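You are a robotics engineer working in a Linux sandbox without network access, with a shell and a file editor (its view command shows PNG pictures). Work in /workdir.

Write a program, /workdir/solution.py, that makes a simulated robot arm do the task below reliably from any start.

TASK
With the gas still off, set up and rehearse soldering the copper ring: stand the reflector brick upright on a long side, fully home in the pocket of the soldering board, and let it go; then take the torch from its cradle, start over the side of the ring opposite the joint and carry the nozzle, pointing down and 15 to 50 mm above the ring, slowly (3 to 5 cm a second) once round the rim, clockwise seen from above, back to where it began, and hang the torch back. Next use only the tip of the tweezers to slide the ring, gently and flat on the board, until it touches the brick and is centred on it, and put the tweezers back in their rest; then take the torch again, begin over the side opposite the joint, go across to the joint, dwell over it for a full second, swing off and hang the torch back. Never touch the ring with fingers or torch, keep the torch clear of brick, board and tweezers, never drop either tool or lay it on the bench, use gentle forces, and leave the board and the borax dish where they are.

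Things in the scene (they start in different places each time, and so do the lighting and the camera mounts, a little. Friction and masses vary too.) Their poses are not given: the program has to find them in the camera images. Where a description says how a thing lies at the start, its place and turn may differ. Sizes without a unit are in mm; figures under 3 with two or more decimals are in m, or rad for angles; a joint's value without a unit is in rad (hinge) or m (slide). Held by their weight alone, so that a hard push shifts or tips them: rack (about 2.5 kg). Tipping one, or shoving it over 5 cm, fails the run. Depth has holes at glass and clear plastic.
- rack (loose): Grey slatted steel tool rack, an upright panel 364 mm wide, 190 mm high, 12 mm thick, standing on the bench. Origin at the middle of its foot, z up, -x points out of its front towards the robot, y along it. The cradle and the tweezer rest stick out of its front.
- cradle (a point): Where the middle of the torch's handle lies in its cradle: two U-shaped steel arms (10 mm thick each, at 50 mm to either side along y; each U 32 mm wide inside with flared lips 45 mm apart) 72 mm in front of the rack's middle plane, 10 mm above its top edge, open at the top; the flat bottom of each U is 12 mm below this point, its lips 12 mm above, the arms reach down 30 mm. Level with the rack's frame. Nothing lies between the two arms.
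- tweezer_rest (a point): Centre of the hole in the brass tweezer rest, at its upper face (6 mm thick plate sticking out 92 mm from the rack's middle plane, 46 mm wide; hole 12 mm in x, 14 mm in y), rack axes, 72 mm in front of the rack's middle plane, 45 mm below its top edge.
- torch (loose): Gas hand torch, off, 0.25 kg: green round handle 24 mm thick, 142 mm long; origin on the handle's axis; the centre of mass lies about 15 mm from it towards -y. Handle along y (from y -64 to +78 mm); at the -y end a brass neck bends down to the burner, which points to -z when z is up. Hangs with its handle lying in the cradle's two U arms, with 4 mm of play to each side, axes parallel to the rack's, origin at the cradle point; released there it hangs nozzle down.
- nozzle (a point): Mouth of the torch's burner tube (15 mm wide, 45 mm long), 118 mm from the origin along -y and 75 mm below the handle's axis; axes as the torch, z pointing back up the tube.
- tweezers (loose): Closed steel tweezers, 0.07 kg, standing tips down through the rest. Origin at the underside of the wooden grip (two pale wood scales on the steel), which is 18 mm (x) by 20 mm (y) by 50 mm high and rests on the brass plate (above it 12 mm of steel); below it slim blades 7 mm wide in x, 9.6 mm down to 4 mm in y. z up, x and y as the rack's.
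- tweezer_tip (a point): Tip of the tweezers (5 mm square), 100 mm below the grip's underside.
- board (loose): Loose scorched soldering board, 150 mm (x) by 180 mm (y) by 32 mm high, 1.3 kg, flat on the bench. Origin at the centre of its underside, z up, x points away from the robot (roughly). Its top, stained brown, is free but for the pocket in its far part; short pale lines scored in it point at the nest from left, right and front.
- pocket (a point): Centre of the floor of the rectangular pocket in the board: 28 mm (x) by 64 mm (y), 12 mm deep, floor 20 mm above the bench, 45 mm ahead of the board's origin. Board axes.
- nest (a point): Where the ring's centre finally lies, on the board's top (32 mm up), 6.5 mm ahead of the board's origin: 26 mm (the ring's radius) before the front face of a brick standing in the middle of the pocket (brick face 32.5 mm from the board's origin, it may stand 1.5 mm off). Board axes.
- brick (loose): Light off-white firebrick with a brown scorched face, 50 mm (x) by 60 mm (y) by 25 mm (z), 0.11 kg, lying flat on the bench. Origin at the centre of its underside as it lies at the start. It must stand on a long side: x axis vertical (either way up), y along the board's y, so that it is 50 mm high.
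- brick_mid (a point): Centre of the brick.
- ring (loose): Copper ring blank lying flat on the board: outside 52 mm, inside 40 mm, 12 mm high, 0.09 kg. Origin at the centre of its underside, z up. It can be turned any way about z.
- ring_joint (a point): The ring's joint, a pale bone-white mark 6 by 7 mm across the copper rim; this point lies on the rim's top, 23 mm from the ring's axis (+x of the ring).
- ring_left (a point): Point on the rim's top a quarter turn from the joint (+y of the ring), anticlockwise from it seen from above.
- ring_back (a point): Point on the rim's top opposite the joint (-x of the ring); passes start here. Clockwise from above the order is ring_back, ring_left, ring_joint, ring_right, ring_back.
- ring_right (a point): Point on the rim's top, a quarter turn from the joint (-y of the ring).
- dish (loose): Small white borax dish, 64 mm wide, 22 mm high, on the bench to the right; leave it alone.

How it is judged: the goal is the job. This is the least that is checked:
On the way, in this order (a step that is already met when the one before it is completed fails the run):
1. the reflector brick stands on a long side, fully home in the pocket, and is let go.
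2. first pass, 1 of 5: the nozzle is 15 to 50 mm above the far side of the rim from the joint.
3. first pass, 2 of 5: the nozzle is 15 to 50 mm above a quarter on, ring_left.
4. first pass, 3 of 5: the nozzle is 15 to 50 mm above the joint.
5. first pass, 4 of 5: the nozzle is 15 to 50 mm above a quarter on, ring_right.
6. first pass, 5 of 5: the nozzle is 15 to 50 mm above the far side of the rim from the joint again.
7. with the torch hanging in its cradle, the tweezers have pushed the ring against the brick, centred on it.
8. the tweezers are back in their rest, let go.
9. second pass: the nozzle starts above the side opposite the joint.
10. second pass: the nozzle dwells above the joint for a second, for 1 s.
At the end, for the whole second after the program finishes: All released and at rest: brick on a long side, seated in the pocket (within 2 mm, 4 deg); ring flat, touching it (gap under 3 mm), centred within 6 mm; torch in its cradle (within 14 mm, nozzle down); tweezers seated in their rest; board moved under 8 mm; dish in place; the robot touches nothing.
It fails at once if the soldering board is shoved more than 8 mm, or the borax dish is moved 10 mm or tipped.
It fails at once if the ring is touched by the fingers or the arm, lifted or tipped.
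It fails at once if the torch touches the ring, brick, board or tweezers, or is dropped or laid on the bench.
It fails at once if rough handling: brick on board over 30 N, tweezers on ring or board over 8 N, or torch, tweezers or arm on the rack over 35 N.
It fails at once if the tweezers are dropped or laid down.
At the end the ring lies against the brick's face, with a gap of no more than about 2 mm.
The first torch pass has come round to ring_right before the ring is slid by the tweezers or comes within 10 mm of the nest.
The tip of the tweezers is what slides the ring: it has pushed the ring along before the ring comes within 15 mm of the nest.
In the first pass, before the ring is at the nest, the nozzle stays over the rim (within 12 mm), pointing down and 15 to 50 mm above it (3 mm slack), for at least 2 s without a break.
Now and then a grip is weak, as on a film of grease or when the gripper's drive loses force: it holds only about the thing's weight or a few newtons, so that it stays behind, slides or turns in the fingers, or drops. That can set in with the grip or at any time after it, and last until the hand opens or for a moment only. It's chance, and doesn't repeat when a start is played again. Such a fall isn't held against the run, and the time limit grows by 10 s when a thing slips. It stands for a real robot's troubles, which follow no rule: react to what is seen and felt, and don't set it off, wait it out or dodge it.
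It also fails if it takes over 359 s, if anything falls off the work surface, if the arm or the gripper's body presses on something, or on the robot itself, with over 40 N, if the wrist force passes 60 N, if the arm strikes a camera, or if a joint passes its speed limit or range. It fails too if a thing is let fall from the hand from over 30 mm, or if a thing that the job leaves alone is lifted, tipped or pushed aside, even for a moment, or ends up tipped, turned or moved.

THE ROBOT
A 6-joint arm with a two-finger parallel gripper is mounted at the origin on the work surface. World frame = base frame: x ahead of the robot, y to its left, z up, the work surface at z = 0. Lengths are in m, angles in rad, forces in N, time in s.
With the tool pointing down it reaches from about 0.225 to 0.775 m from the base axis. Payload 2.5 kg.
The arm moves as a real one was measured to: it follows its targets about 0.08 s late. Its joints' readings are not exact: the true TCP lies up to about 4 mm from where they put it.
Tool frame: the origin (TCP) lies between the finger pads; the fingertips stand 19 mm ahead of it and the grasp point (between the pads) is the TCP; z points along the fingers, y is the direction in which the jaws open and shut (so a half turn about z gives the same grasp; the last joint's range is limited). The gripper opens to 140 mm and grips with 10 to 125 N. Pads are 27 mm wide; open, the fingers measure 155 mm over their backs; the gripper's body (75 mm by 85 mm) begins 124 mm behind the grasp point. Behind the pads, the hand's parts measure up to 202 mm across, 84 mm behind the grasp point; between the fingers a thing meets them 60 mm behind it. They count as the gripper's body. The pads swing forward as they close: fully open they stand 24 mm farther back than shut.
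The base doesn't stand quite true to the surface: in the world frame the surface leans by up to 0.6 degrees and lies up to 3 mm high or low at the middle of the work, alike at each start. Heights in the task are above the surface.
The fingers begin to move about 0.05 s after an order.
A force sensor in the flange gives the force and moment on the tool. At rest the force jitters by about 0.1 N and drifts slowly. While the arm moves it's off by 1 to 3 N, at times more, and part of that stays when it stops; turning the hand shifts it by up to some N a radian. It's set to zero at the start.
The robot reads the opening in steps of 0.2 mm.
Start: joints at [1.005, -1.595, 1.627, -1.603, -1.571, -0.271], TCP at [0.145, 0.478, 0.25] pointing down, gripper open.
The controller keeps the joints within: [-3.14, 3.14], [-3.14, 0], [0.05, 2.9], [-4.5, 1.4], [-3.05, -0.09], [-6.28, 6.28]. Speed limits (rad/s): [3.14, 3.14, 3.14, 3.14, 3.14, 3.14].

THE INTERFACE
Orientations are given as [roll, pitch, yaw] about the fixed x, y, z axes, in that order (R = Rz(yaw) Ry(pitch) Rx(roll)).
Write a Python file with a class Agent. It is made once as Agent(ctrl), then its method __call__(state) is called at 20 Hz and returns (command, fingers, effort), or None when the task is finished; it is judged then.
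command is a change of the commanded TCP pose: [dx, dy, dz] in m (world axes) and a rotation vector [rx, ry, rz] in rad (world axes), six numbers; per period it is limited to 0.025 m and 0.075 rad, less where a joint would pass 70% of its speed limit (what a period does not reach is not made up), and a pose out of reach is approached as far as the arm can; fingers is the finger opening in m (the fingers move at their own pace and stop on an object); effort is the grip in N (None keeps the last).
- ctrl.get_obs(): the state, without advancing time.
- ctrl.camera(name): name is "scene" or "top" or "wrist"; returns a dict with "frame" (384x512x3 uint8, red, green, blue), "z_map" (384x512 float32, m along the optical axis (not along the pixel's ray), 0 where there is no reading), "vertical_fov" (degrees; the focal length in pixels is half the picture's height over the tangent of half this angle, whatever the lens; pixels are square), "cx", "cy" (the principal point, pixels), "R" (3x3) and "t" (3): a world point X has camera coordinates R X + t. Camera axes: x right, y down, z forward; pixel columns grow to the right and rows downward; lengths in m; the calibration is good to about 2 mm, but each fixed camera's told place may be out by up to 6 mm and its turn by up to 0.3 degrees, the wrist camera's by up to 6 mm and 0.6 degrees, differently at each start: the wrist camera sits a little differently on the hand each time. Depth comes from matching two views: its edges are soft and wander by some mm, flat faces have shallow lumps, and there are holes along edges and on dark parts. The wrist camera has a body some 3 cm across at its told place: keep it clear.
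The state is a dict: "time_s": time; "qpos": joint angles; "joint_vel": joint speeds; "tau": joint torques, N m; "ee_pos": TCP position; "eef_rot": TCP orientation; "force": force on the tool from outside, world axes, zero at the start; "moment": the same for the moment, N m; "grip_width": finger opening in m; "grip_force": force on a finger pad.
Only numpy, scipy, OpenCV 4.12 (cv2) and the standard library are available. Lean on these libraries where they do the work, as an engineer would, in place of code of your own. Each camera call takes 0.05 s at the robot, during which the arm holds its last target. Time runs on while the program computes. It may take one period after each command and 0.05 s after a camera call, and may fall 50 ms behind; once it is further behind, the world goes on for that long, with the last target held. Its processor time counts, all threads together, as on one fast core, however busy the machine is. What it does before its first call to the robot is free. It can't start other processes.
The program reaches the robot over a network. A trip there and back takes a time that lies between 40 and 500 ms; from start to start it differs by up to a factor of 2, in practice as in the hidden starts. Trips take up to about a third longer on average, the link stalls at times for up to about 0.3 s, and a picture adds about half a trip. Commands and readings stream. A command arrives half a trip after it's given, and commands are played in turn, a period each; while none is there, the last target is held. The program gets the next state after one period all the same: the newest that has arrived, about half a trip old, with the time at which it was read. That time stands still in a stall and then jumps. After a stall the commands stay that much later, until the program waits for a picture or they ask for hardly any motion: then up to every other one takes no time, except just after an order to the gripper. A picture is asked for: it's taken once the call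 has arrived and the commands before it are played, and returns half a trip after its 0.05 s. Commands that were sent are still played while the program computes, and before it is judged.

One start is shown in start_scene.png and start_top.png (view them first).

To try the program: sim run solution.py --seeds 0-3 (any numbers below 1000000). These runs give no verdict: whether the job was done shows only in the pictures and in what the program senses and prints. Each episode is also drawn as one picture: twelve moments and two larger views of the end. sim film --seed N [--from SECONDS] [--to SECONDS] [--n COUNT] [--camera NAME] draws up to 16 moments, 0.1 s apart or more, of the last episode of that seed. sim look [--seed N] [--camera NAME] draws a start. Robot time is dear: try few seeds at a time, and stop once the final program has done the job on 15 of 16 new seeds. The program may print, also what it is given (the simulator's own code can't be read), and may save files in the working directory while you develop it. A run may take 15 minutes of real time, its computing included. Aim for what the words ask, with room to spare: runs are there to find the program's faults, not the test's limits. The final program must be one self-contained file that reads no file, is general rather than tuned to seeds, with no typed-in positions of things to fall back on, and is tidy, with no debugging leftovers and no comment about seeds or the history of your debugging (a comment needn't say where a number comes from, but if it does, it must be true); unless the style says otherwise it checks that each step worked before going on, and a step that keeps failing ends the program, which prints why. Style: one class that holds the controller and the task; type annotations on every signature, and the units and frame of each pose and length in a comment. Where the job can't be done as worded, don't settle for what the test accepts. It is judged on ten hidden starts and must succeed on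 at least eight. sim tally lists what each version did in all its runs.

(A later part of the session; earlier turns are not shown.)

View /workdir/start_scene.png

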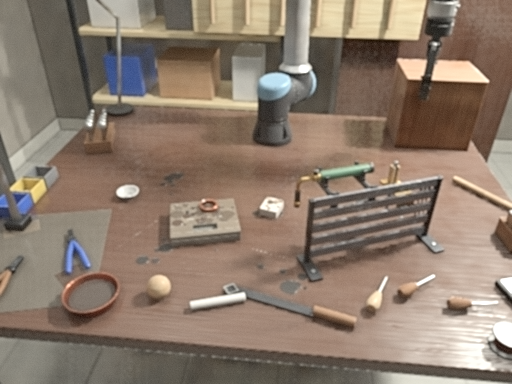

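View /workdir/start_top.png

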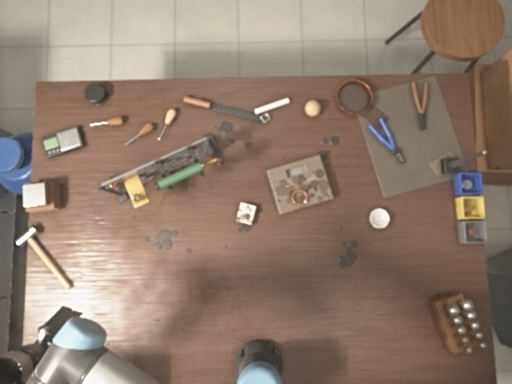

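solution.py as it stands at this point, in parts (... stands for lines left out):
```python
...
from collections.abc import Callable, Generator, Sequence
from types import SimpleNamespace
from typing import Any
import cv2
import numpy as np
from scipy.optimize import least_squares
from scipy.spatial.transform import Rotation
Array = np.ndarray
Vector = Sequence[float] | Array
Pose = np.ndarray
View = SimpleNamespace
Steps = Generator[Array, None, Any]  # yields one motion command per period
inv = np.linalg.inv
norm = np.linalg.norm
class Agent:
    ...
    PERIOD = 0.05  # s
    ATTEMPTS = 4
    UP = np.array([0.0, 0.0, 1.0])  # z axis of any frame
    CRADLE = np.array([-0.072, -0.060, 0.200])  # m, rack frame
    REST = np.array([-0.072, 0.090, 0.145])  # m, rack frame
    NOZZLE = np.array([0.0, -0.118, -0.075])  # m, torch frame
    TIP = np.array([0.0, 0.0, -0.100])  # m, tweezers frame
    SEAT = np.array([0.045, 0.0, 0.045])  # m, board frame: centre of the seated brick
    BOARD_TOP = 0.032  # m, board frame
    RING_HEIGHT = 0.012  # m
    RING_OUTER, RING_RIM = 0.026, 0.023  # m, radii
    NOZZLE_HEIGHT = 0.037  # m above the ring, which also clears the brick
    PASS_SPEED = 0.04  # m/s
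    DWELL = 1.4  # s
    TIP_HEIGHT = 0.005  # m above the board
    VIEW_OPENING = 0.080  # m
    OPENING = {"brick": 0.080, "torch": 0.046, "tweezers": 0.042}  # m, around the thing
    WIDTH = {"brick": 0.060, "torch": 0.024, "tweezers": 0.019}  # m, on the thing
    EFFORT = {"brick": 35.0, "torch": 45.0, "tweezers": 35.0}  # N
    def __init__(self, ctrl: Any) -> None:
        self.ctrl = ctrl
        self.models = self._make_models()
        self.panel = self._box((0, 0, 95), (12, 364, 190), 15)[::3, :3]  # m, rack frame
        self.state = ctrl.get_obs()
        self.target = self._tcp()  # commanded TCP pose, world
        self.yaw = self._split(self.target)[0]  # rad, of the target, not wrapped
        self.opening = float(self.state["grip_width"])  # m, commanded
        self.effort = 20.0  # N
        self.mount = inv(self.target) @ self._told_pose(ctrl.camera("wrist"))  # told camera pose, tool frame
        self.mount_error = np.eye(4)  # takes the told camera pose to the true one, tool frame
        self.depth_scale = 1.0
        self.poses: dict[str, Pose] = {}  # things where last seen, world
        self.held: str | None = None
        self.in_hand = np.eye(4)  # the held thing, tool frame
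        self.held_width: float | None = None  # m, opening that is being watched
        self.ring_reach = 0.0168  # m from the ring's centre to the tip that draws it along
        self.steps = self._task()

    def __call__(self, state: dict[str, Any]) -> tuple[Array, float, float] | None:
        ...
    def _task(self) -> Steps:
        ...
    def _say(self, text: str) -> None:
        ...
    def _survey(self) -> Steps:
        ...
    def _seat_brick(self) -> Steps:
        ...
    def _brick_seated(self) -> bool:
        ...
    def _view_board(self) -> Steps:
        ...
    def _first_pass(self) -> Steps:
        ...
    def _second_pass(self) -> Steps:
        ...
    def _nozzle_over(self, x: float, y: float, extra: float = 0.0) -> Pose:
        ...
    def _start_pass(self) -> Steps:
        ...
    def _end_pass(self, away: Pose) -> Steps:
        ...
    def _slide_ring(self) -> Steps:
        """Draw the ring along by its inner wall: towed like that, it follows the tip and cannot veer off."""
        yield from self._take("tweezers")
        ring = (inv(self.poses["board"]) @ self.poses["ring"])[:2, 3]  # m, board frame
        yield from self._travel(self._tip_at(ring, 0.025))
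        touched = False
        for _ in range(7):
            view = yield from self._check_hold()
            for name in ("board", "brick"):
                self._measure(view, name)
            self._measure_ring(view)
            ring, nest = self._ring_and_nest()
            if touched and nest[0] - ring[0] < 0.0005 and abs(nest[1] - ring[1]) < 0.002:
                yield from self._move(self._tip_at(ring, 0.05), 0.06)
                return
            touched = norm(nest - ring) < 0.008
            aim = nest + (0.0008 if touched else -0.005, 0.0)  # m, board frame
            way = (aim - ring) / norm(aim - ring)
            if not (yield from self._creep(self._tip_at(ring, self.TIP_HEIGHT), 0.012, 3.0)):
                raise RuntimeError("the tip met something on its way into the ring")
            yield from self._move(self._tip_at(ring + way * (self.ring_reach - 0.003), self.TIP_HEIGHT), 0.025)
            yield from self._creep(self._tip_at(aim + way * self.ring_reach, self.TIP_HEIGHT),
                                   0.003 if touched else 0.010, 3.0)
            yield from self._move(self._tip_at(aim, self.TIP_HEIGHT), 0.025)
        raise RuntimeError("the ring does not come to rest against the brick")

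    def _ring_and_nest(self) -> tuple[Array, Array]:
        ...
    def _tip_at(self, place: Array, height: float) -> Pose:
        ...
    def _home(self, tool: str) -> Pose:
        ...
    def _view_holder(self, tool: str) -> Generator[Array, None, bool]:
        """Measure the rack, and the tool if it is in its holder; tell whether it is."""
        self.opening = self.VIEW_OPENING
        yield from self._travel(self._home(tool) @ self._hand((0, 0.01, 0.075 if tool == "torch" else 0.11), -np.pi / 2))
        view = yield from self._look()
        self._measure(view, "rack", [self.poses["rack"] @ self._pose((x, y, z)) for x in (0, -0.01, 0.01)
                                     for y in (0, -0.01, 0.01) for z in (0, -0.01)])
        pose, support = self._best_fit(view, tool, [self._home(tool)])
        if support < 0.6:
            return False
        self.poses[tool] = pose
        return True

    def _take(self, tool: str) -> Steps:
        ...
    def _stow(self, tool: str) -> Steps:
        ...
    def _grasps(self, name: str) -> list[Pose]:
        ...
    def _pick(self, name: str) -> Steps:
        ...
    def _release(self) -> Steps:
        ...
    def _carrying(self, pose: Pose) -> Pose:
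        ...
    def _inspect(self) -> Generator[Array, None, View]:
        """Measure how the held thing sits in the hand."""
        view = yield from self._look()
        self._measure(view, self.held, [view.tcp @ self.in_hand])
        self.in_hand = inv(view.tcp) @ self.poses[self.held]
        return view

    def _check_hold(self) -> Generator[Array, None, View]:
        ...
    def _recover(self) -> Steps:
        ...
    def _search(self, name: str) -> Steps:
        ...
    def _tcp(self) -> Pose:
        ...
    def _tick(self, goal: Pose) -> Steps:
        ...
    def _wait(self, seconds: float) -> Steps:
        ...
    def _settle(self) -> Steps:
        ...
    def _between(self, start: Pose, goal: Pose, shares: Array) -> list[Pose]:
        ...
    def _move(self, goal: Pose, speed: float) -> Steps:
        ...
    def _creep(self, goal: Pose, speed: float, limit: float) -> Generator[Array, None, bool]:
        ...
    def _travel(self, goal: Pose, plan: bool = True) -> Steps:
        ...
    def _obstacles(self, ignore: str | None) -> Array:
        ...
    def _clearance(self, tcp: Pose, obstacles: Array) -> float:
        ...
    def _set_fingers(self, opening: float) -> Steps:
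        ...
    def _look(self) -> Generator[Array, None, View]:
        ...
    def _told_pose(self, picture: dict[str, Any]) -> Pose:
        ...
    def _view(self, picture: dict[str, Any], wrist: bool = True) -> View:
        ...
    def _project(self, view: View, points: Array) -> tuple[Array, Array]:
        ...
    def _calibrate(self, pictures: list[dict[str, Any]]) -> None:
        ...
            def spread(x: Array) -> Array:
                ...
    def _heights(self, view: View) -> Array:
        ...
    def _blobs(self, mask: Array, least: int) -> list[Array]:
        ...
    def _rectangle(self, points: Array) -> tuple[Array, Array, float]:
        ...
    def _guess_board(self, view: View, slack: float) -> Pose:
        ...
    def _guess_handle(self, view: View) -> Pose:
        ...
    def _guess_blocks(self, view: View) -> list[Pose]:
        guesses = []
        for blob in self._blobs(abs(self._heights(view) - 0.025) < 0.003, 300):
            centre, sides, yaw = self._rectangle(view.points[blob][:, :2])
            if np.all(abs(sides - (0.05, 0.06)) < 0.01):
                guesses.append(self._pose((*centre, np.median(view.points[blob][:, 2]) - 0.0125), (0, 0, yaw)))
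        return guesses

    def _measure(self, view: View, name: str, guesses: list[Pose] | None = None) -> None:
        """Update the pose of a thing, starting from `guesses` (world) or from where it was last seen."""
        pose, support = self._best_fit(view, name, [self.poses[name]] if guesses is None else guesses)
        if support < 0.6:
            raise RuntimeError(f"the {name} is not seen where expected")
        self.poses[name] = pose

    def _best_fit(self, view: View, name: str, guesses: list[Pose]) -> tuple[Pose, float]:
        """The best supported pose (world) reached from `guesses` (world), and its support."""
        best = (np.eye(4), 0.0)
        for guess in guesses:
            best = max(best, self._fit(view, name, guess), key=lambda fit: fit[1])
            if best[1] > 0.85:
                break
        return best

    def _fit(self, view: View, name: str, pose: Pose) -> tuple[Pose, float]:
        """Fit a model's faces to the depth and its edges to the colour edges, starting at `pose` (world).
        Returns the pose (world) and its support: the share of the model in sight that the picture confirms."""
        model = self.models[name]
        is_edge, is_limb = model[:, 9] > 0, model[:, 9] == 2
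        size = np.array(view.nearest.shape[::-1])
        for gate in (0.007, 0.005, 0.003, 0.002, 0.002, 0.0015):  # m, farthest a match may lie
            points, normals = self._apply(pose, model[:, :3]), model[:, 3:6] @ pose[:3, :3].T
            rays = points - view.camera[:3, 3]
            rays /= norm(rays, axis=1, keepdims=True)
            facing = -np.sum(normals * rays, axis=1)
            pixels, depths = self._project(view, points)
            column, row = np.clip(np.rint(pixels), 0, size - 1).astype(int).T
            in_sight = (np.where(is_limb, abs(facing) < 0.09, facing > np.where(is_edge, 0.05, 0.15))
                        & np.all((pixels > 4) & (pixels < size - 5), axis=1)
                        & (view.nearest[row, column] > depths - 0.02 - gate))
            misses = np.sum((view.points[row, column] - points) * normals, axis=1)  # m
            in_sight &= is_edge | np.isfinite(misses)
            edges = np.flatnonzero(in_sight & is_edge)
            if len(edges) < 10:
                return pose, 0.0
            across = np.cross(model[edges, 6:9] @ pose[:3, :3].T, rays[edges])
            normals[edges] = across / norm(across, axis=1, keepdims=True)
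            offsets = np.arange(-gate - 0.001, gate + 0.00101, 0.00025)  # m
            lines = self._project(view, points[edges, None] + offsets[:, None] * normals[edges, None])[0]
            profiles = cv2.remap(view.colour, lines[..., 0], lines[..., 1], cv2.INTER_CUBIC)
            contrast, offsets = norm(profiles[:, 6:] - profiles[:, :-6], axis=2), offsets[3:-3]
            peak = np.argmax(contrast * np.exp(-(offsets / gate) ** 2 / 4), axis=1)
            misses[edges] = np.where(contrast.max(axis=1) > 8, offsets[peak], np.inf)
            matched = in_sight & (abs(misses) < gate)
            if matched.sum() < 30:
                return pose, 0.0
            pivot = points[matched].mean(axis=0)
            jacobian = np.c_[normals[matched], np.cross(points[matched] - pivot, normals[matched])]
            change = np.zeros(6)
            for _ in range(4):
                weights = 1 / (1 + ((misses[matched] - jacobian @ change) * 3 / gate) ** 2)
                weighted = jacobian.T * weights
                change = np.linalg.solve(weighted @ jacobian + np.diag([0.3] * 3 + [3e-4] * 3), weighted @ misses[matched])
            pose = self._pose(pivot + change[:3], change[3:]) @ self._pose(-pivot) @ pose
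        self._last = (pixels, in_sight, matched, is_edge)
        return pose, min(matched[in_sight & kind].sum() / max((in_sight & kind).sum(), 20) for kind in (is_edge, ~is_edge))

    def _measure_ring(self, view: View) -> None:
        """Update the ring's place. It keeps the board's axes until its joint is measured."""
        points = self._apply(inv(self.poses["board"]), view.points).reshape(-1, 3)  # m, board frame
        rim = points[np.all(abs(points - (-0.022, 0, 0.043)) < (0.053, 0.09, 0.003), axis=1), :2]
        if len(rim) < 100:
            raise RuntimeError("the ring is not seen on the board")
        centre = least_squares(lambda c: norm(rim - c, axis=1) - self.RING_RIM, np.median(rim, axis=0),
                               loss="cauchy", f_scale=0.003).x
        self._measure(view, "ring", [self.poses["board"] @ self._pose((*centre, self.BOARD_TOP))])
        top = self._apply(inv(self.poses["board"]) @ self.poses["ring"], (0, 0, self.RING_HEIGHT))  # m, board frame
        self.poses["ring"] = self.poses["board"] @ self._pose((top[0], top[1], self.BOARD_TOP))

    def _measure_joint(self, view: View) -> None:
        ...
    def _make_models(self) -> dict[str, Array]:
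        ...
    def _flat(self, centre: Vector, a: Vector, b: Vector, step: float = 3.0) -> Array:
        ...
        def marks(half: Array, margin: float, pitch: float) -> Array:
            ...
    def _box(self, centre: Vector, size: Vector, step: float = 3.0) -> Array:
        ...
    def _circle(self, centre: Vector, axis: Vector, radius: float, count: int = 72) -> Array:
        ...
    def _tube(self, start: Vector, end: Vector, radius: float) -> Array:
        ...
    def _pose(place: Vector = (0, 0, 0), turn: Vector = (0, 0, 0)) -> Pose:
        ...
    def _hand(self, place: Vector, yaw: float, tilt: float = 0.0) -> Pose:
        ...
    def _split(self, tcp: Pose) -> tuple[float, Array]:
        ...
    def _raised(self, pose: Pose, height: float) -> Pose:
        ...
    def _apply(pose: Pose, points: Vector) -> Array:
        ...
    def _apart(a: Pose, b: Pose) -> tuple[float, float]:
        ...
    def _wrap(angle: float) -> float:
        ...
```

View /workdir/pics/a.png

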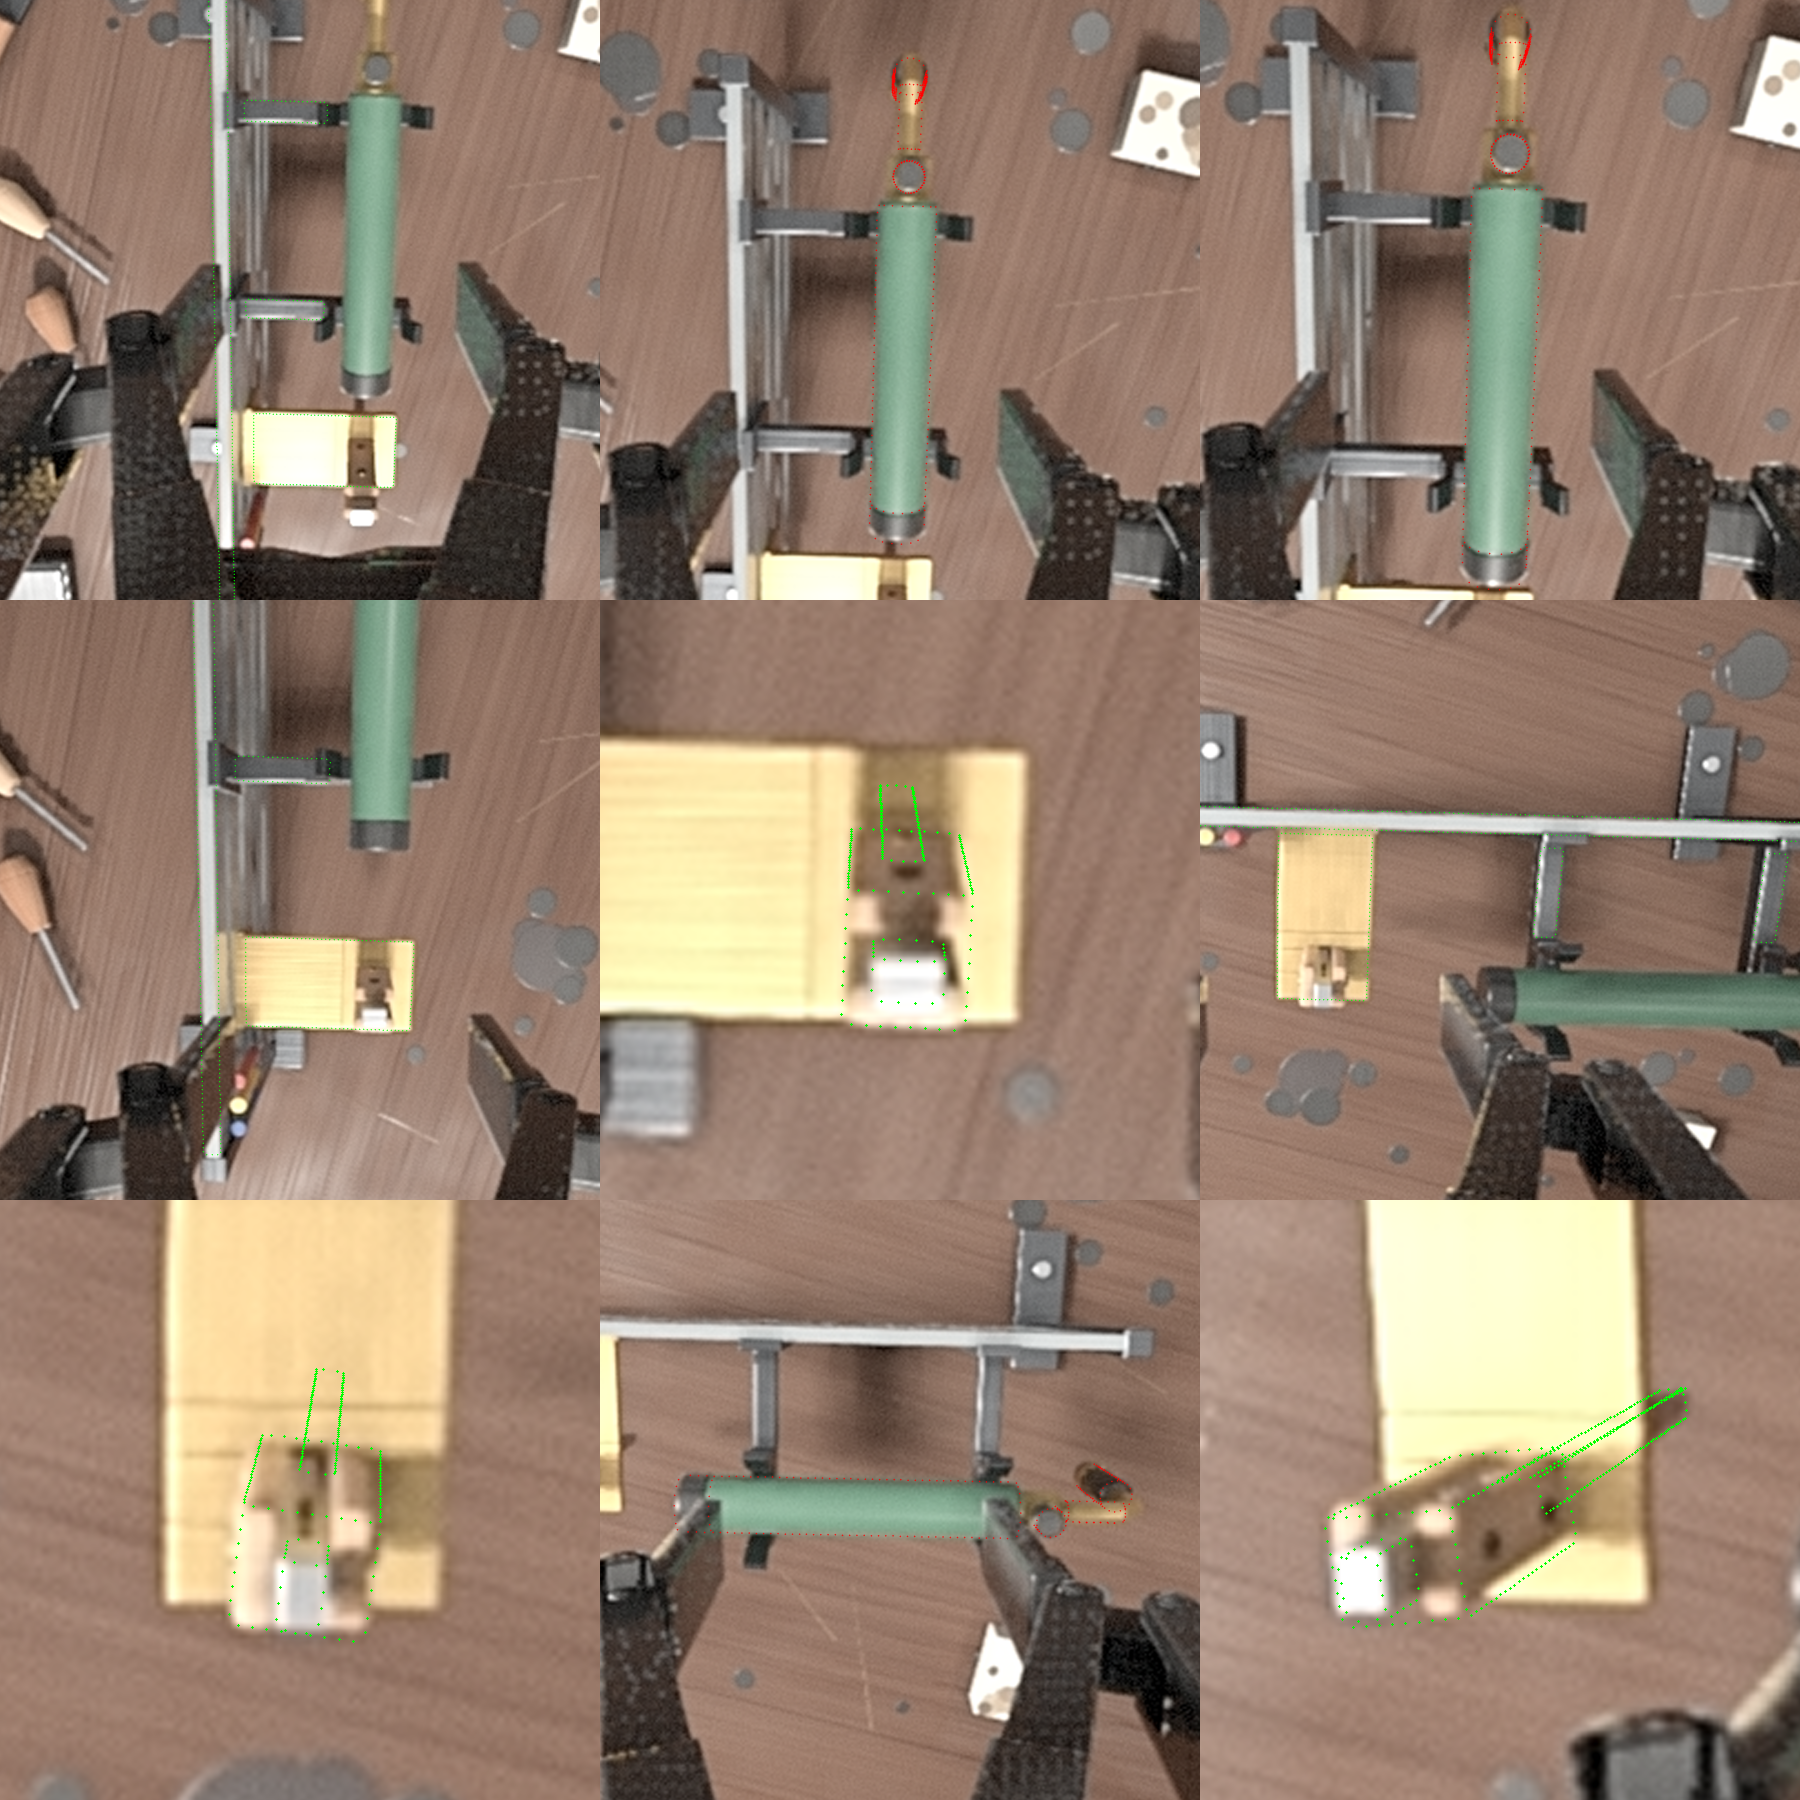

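```bash
cd /workdir; python3 - <<'EOF'
s=open('solution.py').read()
def rep(a,b):
    global s
    assert s.count(a)==1,(a,s.count(a)); s=s.replace(a,b)
rep('''        self._measure(view, "rack", [self.poses["rack"] @ self._pose((x, y, z)) for x in (0, -0.01, 0.01)
                                     for y in (0, -0.01, 0.01) for z in (0, -0.01)])
        pose, support = self._best_fit(view, tool, [self._home(tool)])
''','''        if not self.rack_measured:
            handle = self._guess_handle(view)
            self._measure(view, "torch", [self._pose(handle[:3, 3], (0, 0, np.arctan(-handle[0, 1] / handle[1, 1])))
                                          @ self._pose((0, y, 0)) for y in (0, 0.008, -0.008)])
            self._measure(view, "rack", [self.poses["torch"] @ self._pose((0, y, 0) - self.CRADLE) for y in (0, 0.006, -0.006)])
            self.rack_measured = True
        self._measure(view, "rack")
        pose, support = self._best_fit(view, tool, [self._home(tool)], None if tool == "torch" else [])
''')
rep('''        self.held: str | None = None
''','''        self.rack_measured = False
        self.held: str | None = None
''')
rep('''        self._measure(view, self.held, [view.tcp @ self.in_hand])
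''','''        pose = view.tcp @ self.in_hand
        self._measure(view, self.held, [pose], [view.tcp[:3, 1]] + [pose[:3, 1]] * (self.held == "torch"))
''')
rep('''guesses: list[Pose] | None = None) -> None:''','''guesses: list[Pose] | None = None, axes: list[Array] | None = None) -> None:''')
rep('''if guesses is None else guesses)''','''if guesses is None else guesses, axes)''')
rep('''guesses: list[Pose]) -> tuple[Pose, float]:''','''guesses: list[Pose], axes: list[Array] | None = None) -> tuple[Pose, float]:''')
rep('''self._fit(view, name, guess), key''','''self._fit(view, name, guess, axes), key''')
rep('''name: str, pose: Pose) -> tuple[Pose, float]:''','''name: str, pose: Pose, axes: list[Array] | None = None) -> tuple[Pose, float]:''')
rep('''        size = np.array(view.nearest.shape[::-1])
''','''        size = np.array(view.nearest.shape[::-1])
        turns = np.eye(3) if axes is None else np.reshape(axes, (-1, 3)).T
        damping = np.diag([0.3] * 3 + [3e-4] * turns.shape[1])
''')
rep('''normals[matched])]
            change = np.zeros(6)''','''normals[matched]) @ turns]
            change = np.zeros(len(damping))''')
rep('''np.diag([0.3] * 3 + [3e-4] * 3), weighted''','''damping, weighted''')
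rep('''change[:3], change[3:]) @''','''change[:3], turns @ change[3:]) @''')
rep('''self._pose((*centre, self.BOARD_TOP))])''','''self._pose((*centre, self.BOARD_TOP))], [])''')
rep('''        self._last = (pixels, in_sight, matched, is_edge)
''','')
rep('''        yield from self._take("tweezers")
        ring =''','''        yield from self._take("tweezers")
        ring =''')
open('solution.py','w').write(s)
EOF
cat > dev/hooks.py <<'EOF'

# ---- dev logging
import pickle, os, sys, traceback
_Base=Agent
def _show(T): return np.round(np.r_[T[:3,3]*1000,Rotation.from_matrix(T[:3,:3]).as_euler('xyz',degrees=True)],1).tolist()
class Agent(_Base):
    def __init__(s,ctrl):
        s.log=[]; s.pics=[]; s.fits=[]; s.notes=[]; s.key=None
        super().__init__(ctrl)
    def __call__(s,st):
        try: r=super().__call__(st)
        except Exception:
            traceback.print_exc(file=sys.stdout); r=None
        s.log.append((st,s.target.copy(),s.opening,s.held))
        if r is None or (st['time_s']>345 and len(s.log)%100==0): s.save()
        return r
    def save(s):
        pickle.dump(dict(log=s.log,pics=s.pics,fits=s.fits,notes=s.notes,cal=(s.mount,s.mount_error,s.depth_scale)),open(f'/workdir/data/run_{TAG}_{s.key}.pkl','wb'))
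    def _say(s,t):
        s.notes.append((s.state['time_s'],t)); super()._say(t)
        if SAVE_OFTEN: s.save()
    def _view(s,p,wrist=True):
        if s.key is None: s.key='%d'%(abs(p['t'][0])*1e6); print('key',s.key)
        i=next((i for i,q in enumerate(s.pics) if q is p),None)
        if i is None: p['time']=s.state['time_s']; p['wrist']=wrist; s.pics.append(p); i=len(s.pics)-1
        v=super()._view(p,wrist); v.i=i; return v
    def _best_fit(s,v,name,g,*a,**k):
        T,q=super()._best_fit(v,name,g,*a,**k); s.fits.append((v.i,name,T,q,g,s.held,v.tcp,dict(s.poses),s.state['time_s'])); return T,q
EOF
cat > dev/go.sh <<'EOF'
#!/bin/bash
# usage: go.sh TAG SEEDS [extra.py]
cd /workdir; { cat solution.py; echo "TAG='$1'; SAVE_OFTEN=False"; cat dev/hooks.py; [ -n "$3" ] && cat $3; } > dev/logged.py; sim run dev/logged.py --seeds $2
EOF
chmod +x dev/go.sh; time dev/go.sh a 0
```

```text
seed 0: ran (25.31 s, 0.55 s of it while the program computed)
  peaks (forces smoothed over 0.04 s; joint_speed as a share of its limit): {'wrist_N': 6.0, 'joint_speed': 0.35}
  printed:
    key 6174
    [ 12.9 s] survey the bench: done
    [ 23.8 s] seat the brick: the brick slipped
    [ 23.8 s] seat the brick: no recovery
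    [ 23.8 s] seat the brick: no recovery
    [ 23.8 s] seat the brick: no recovery
    [ 23.8 s] giving up: 'seat the brick' failed 4 times
seed 0 drawn, picture: /workdir/pics/film_12_0.png
1 run

real	0m42.106s
user	0m0.038s
sys	0m0.011s
```

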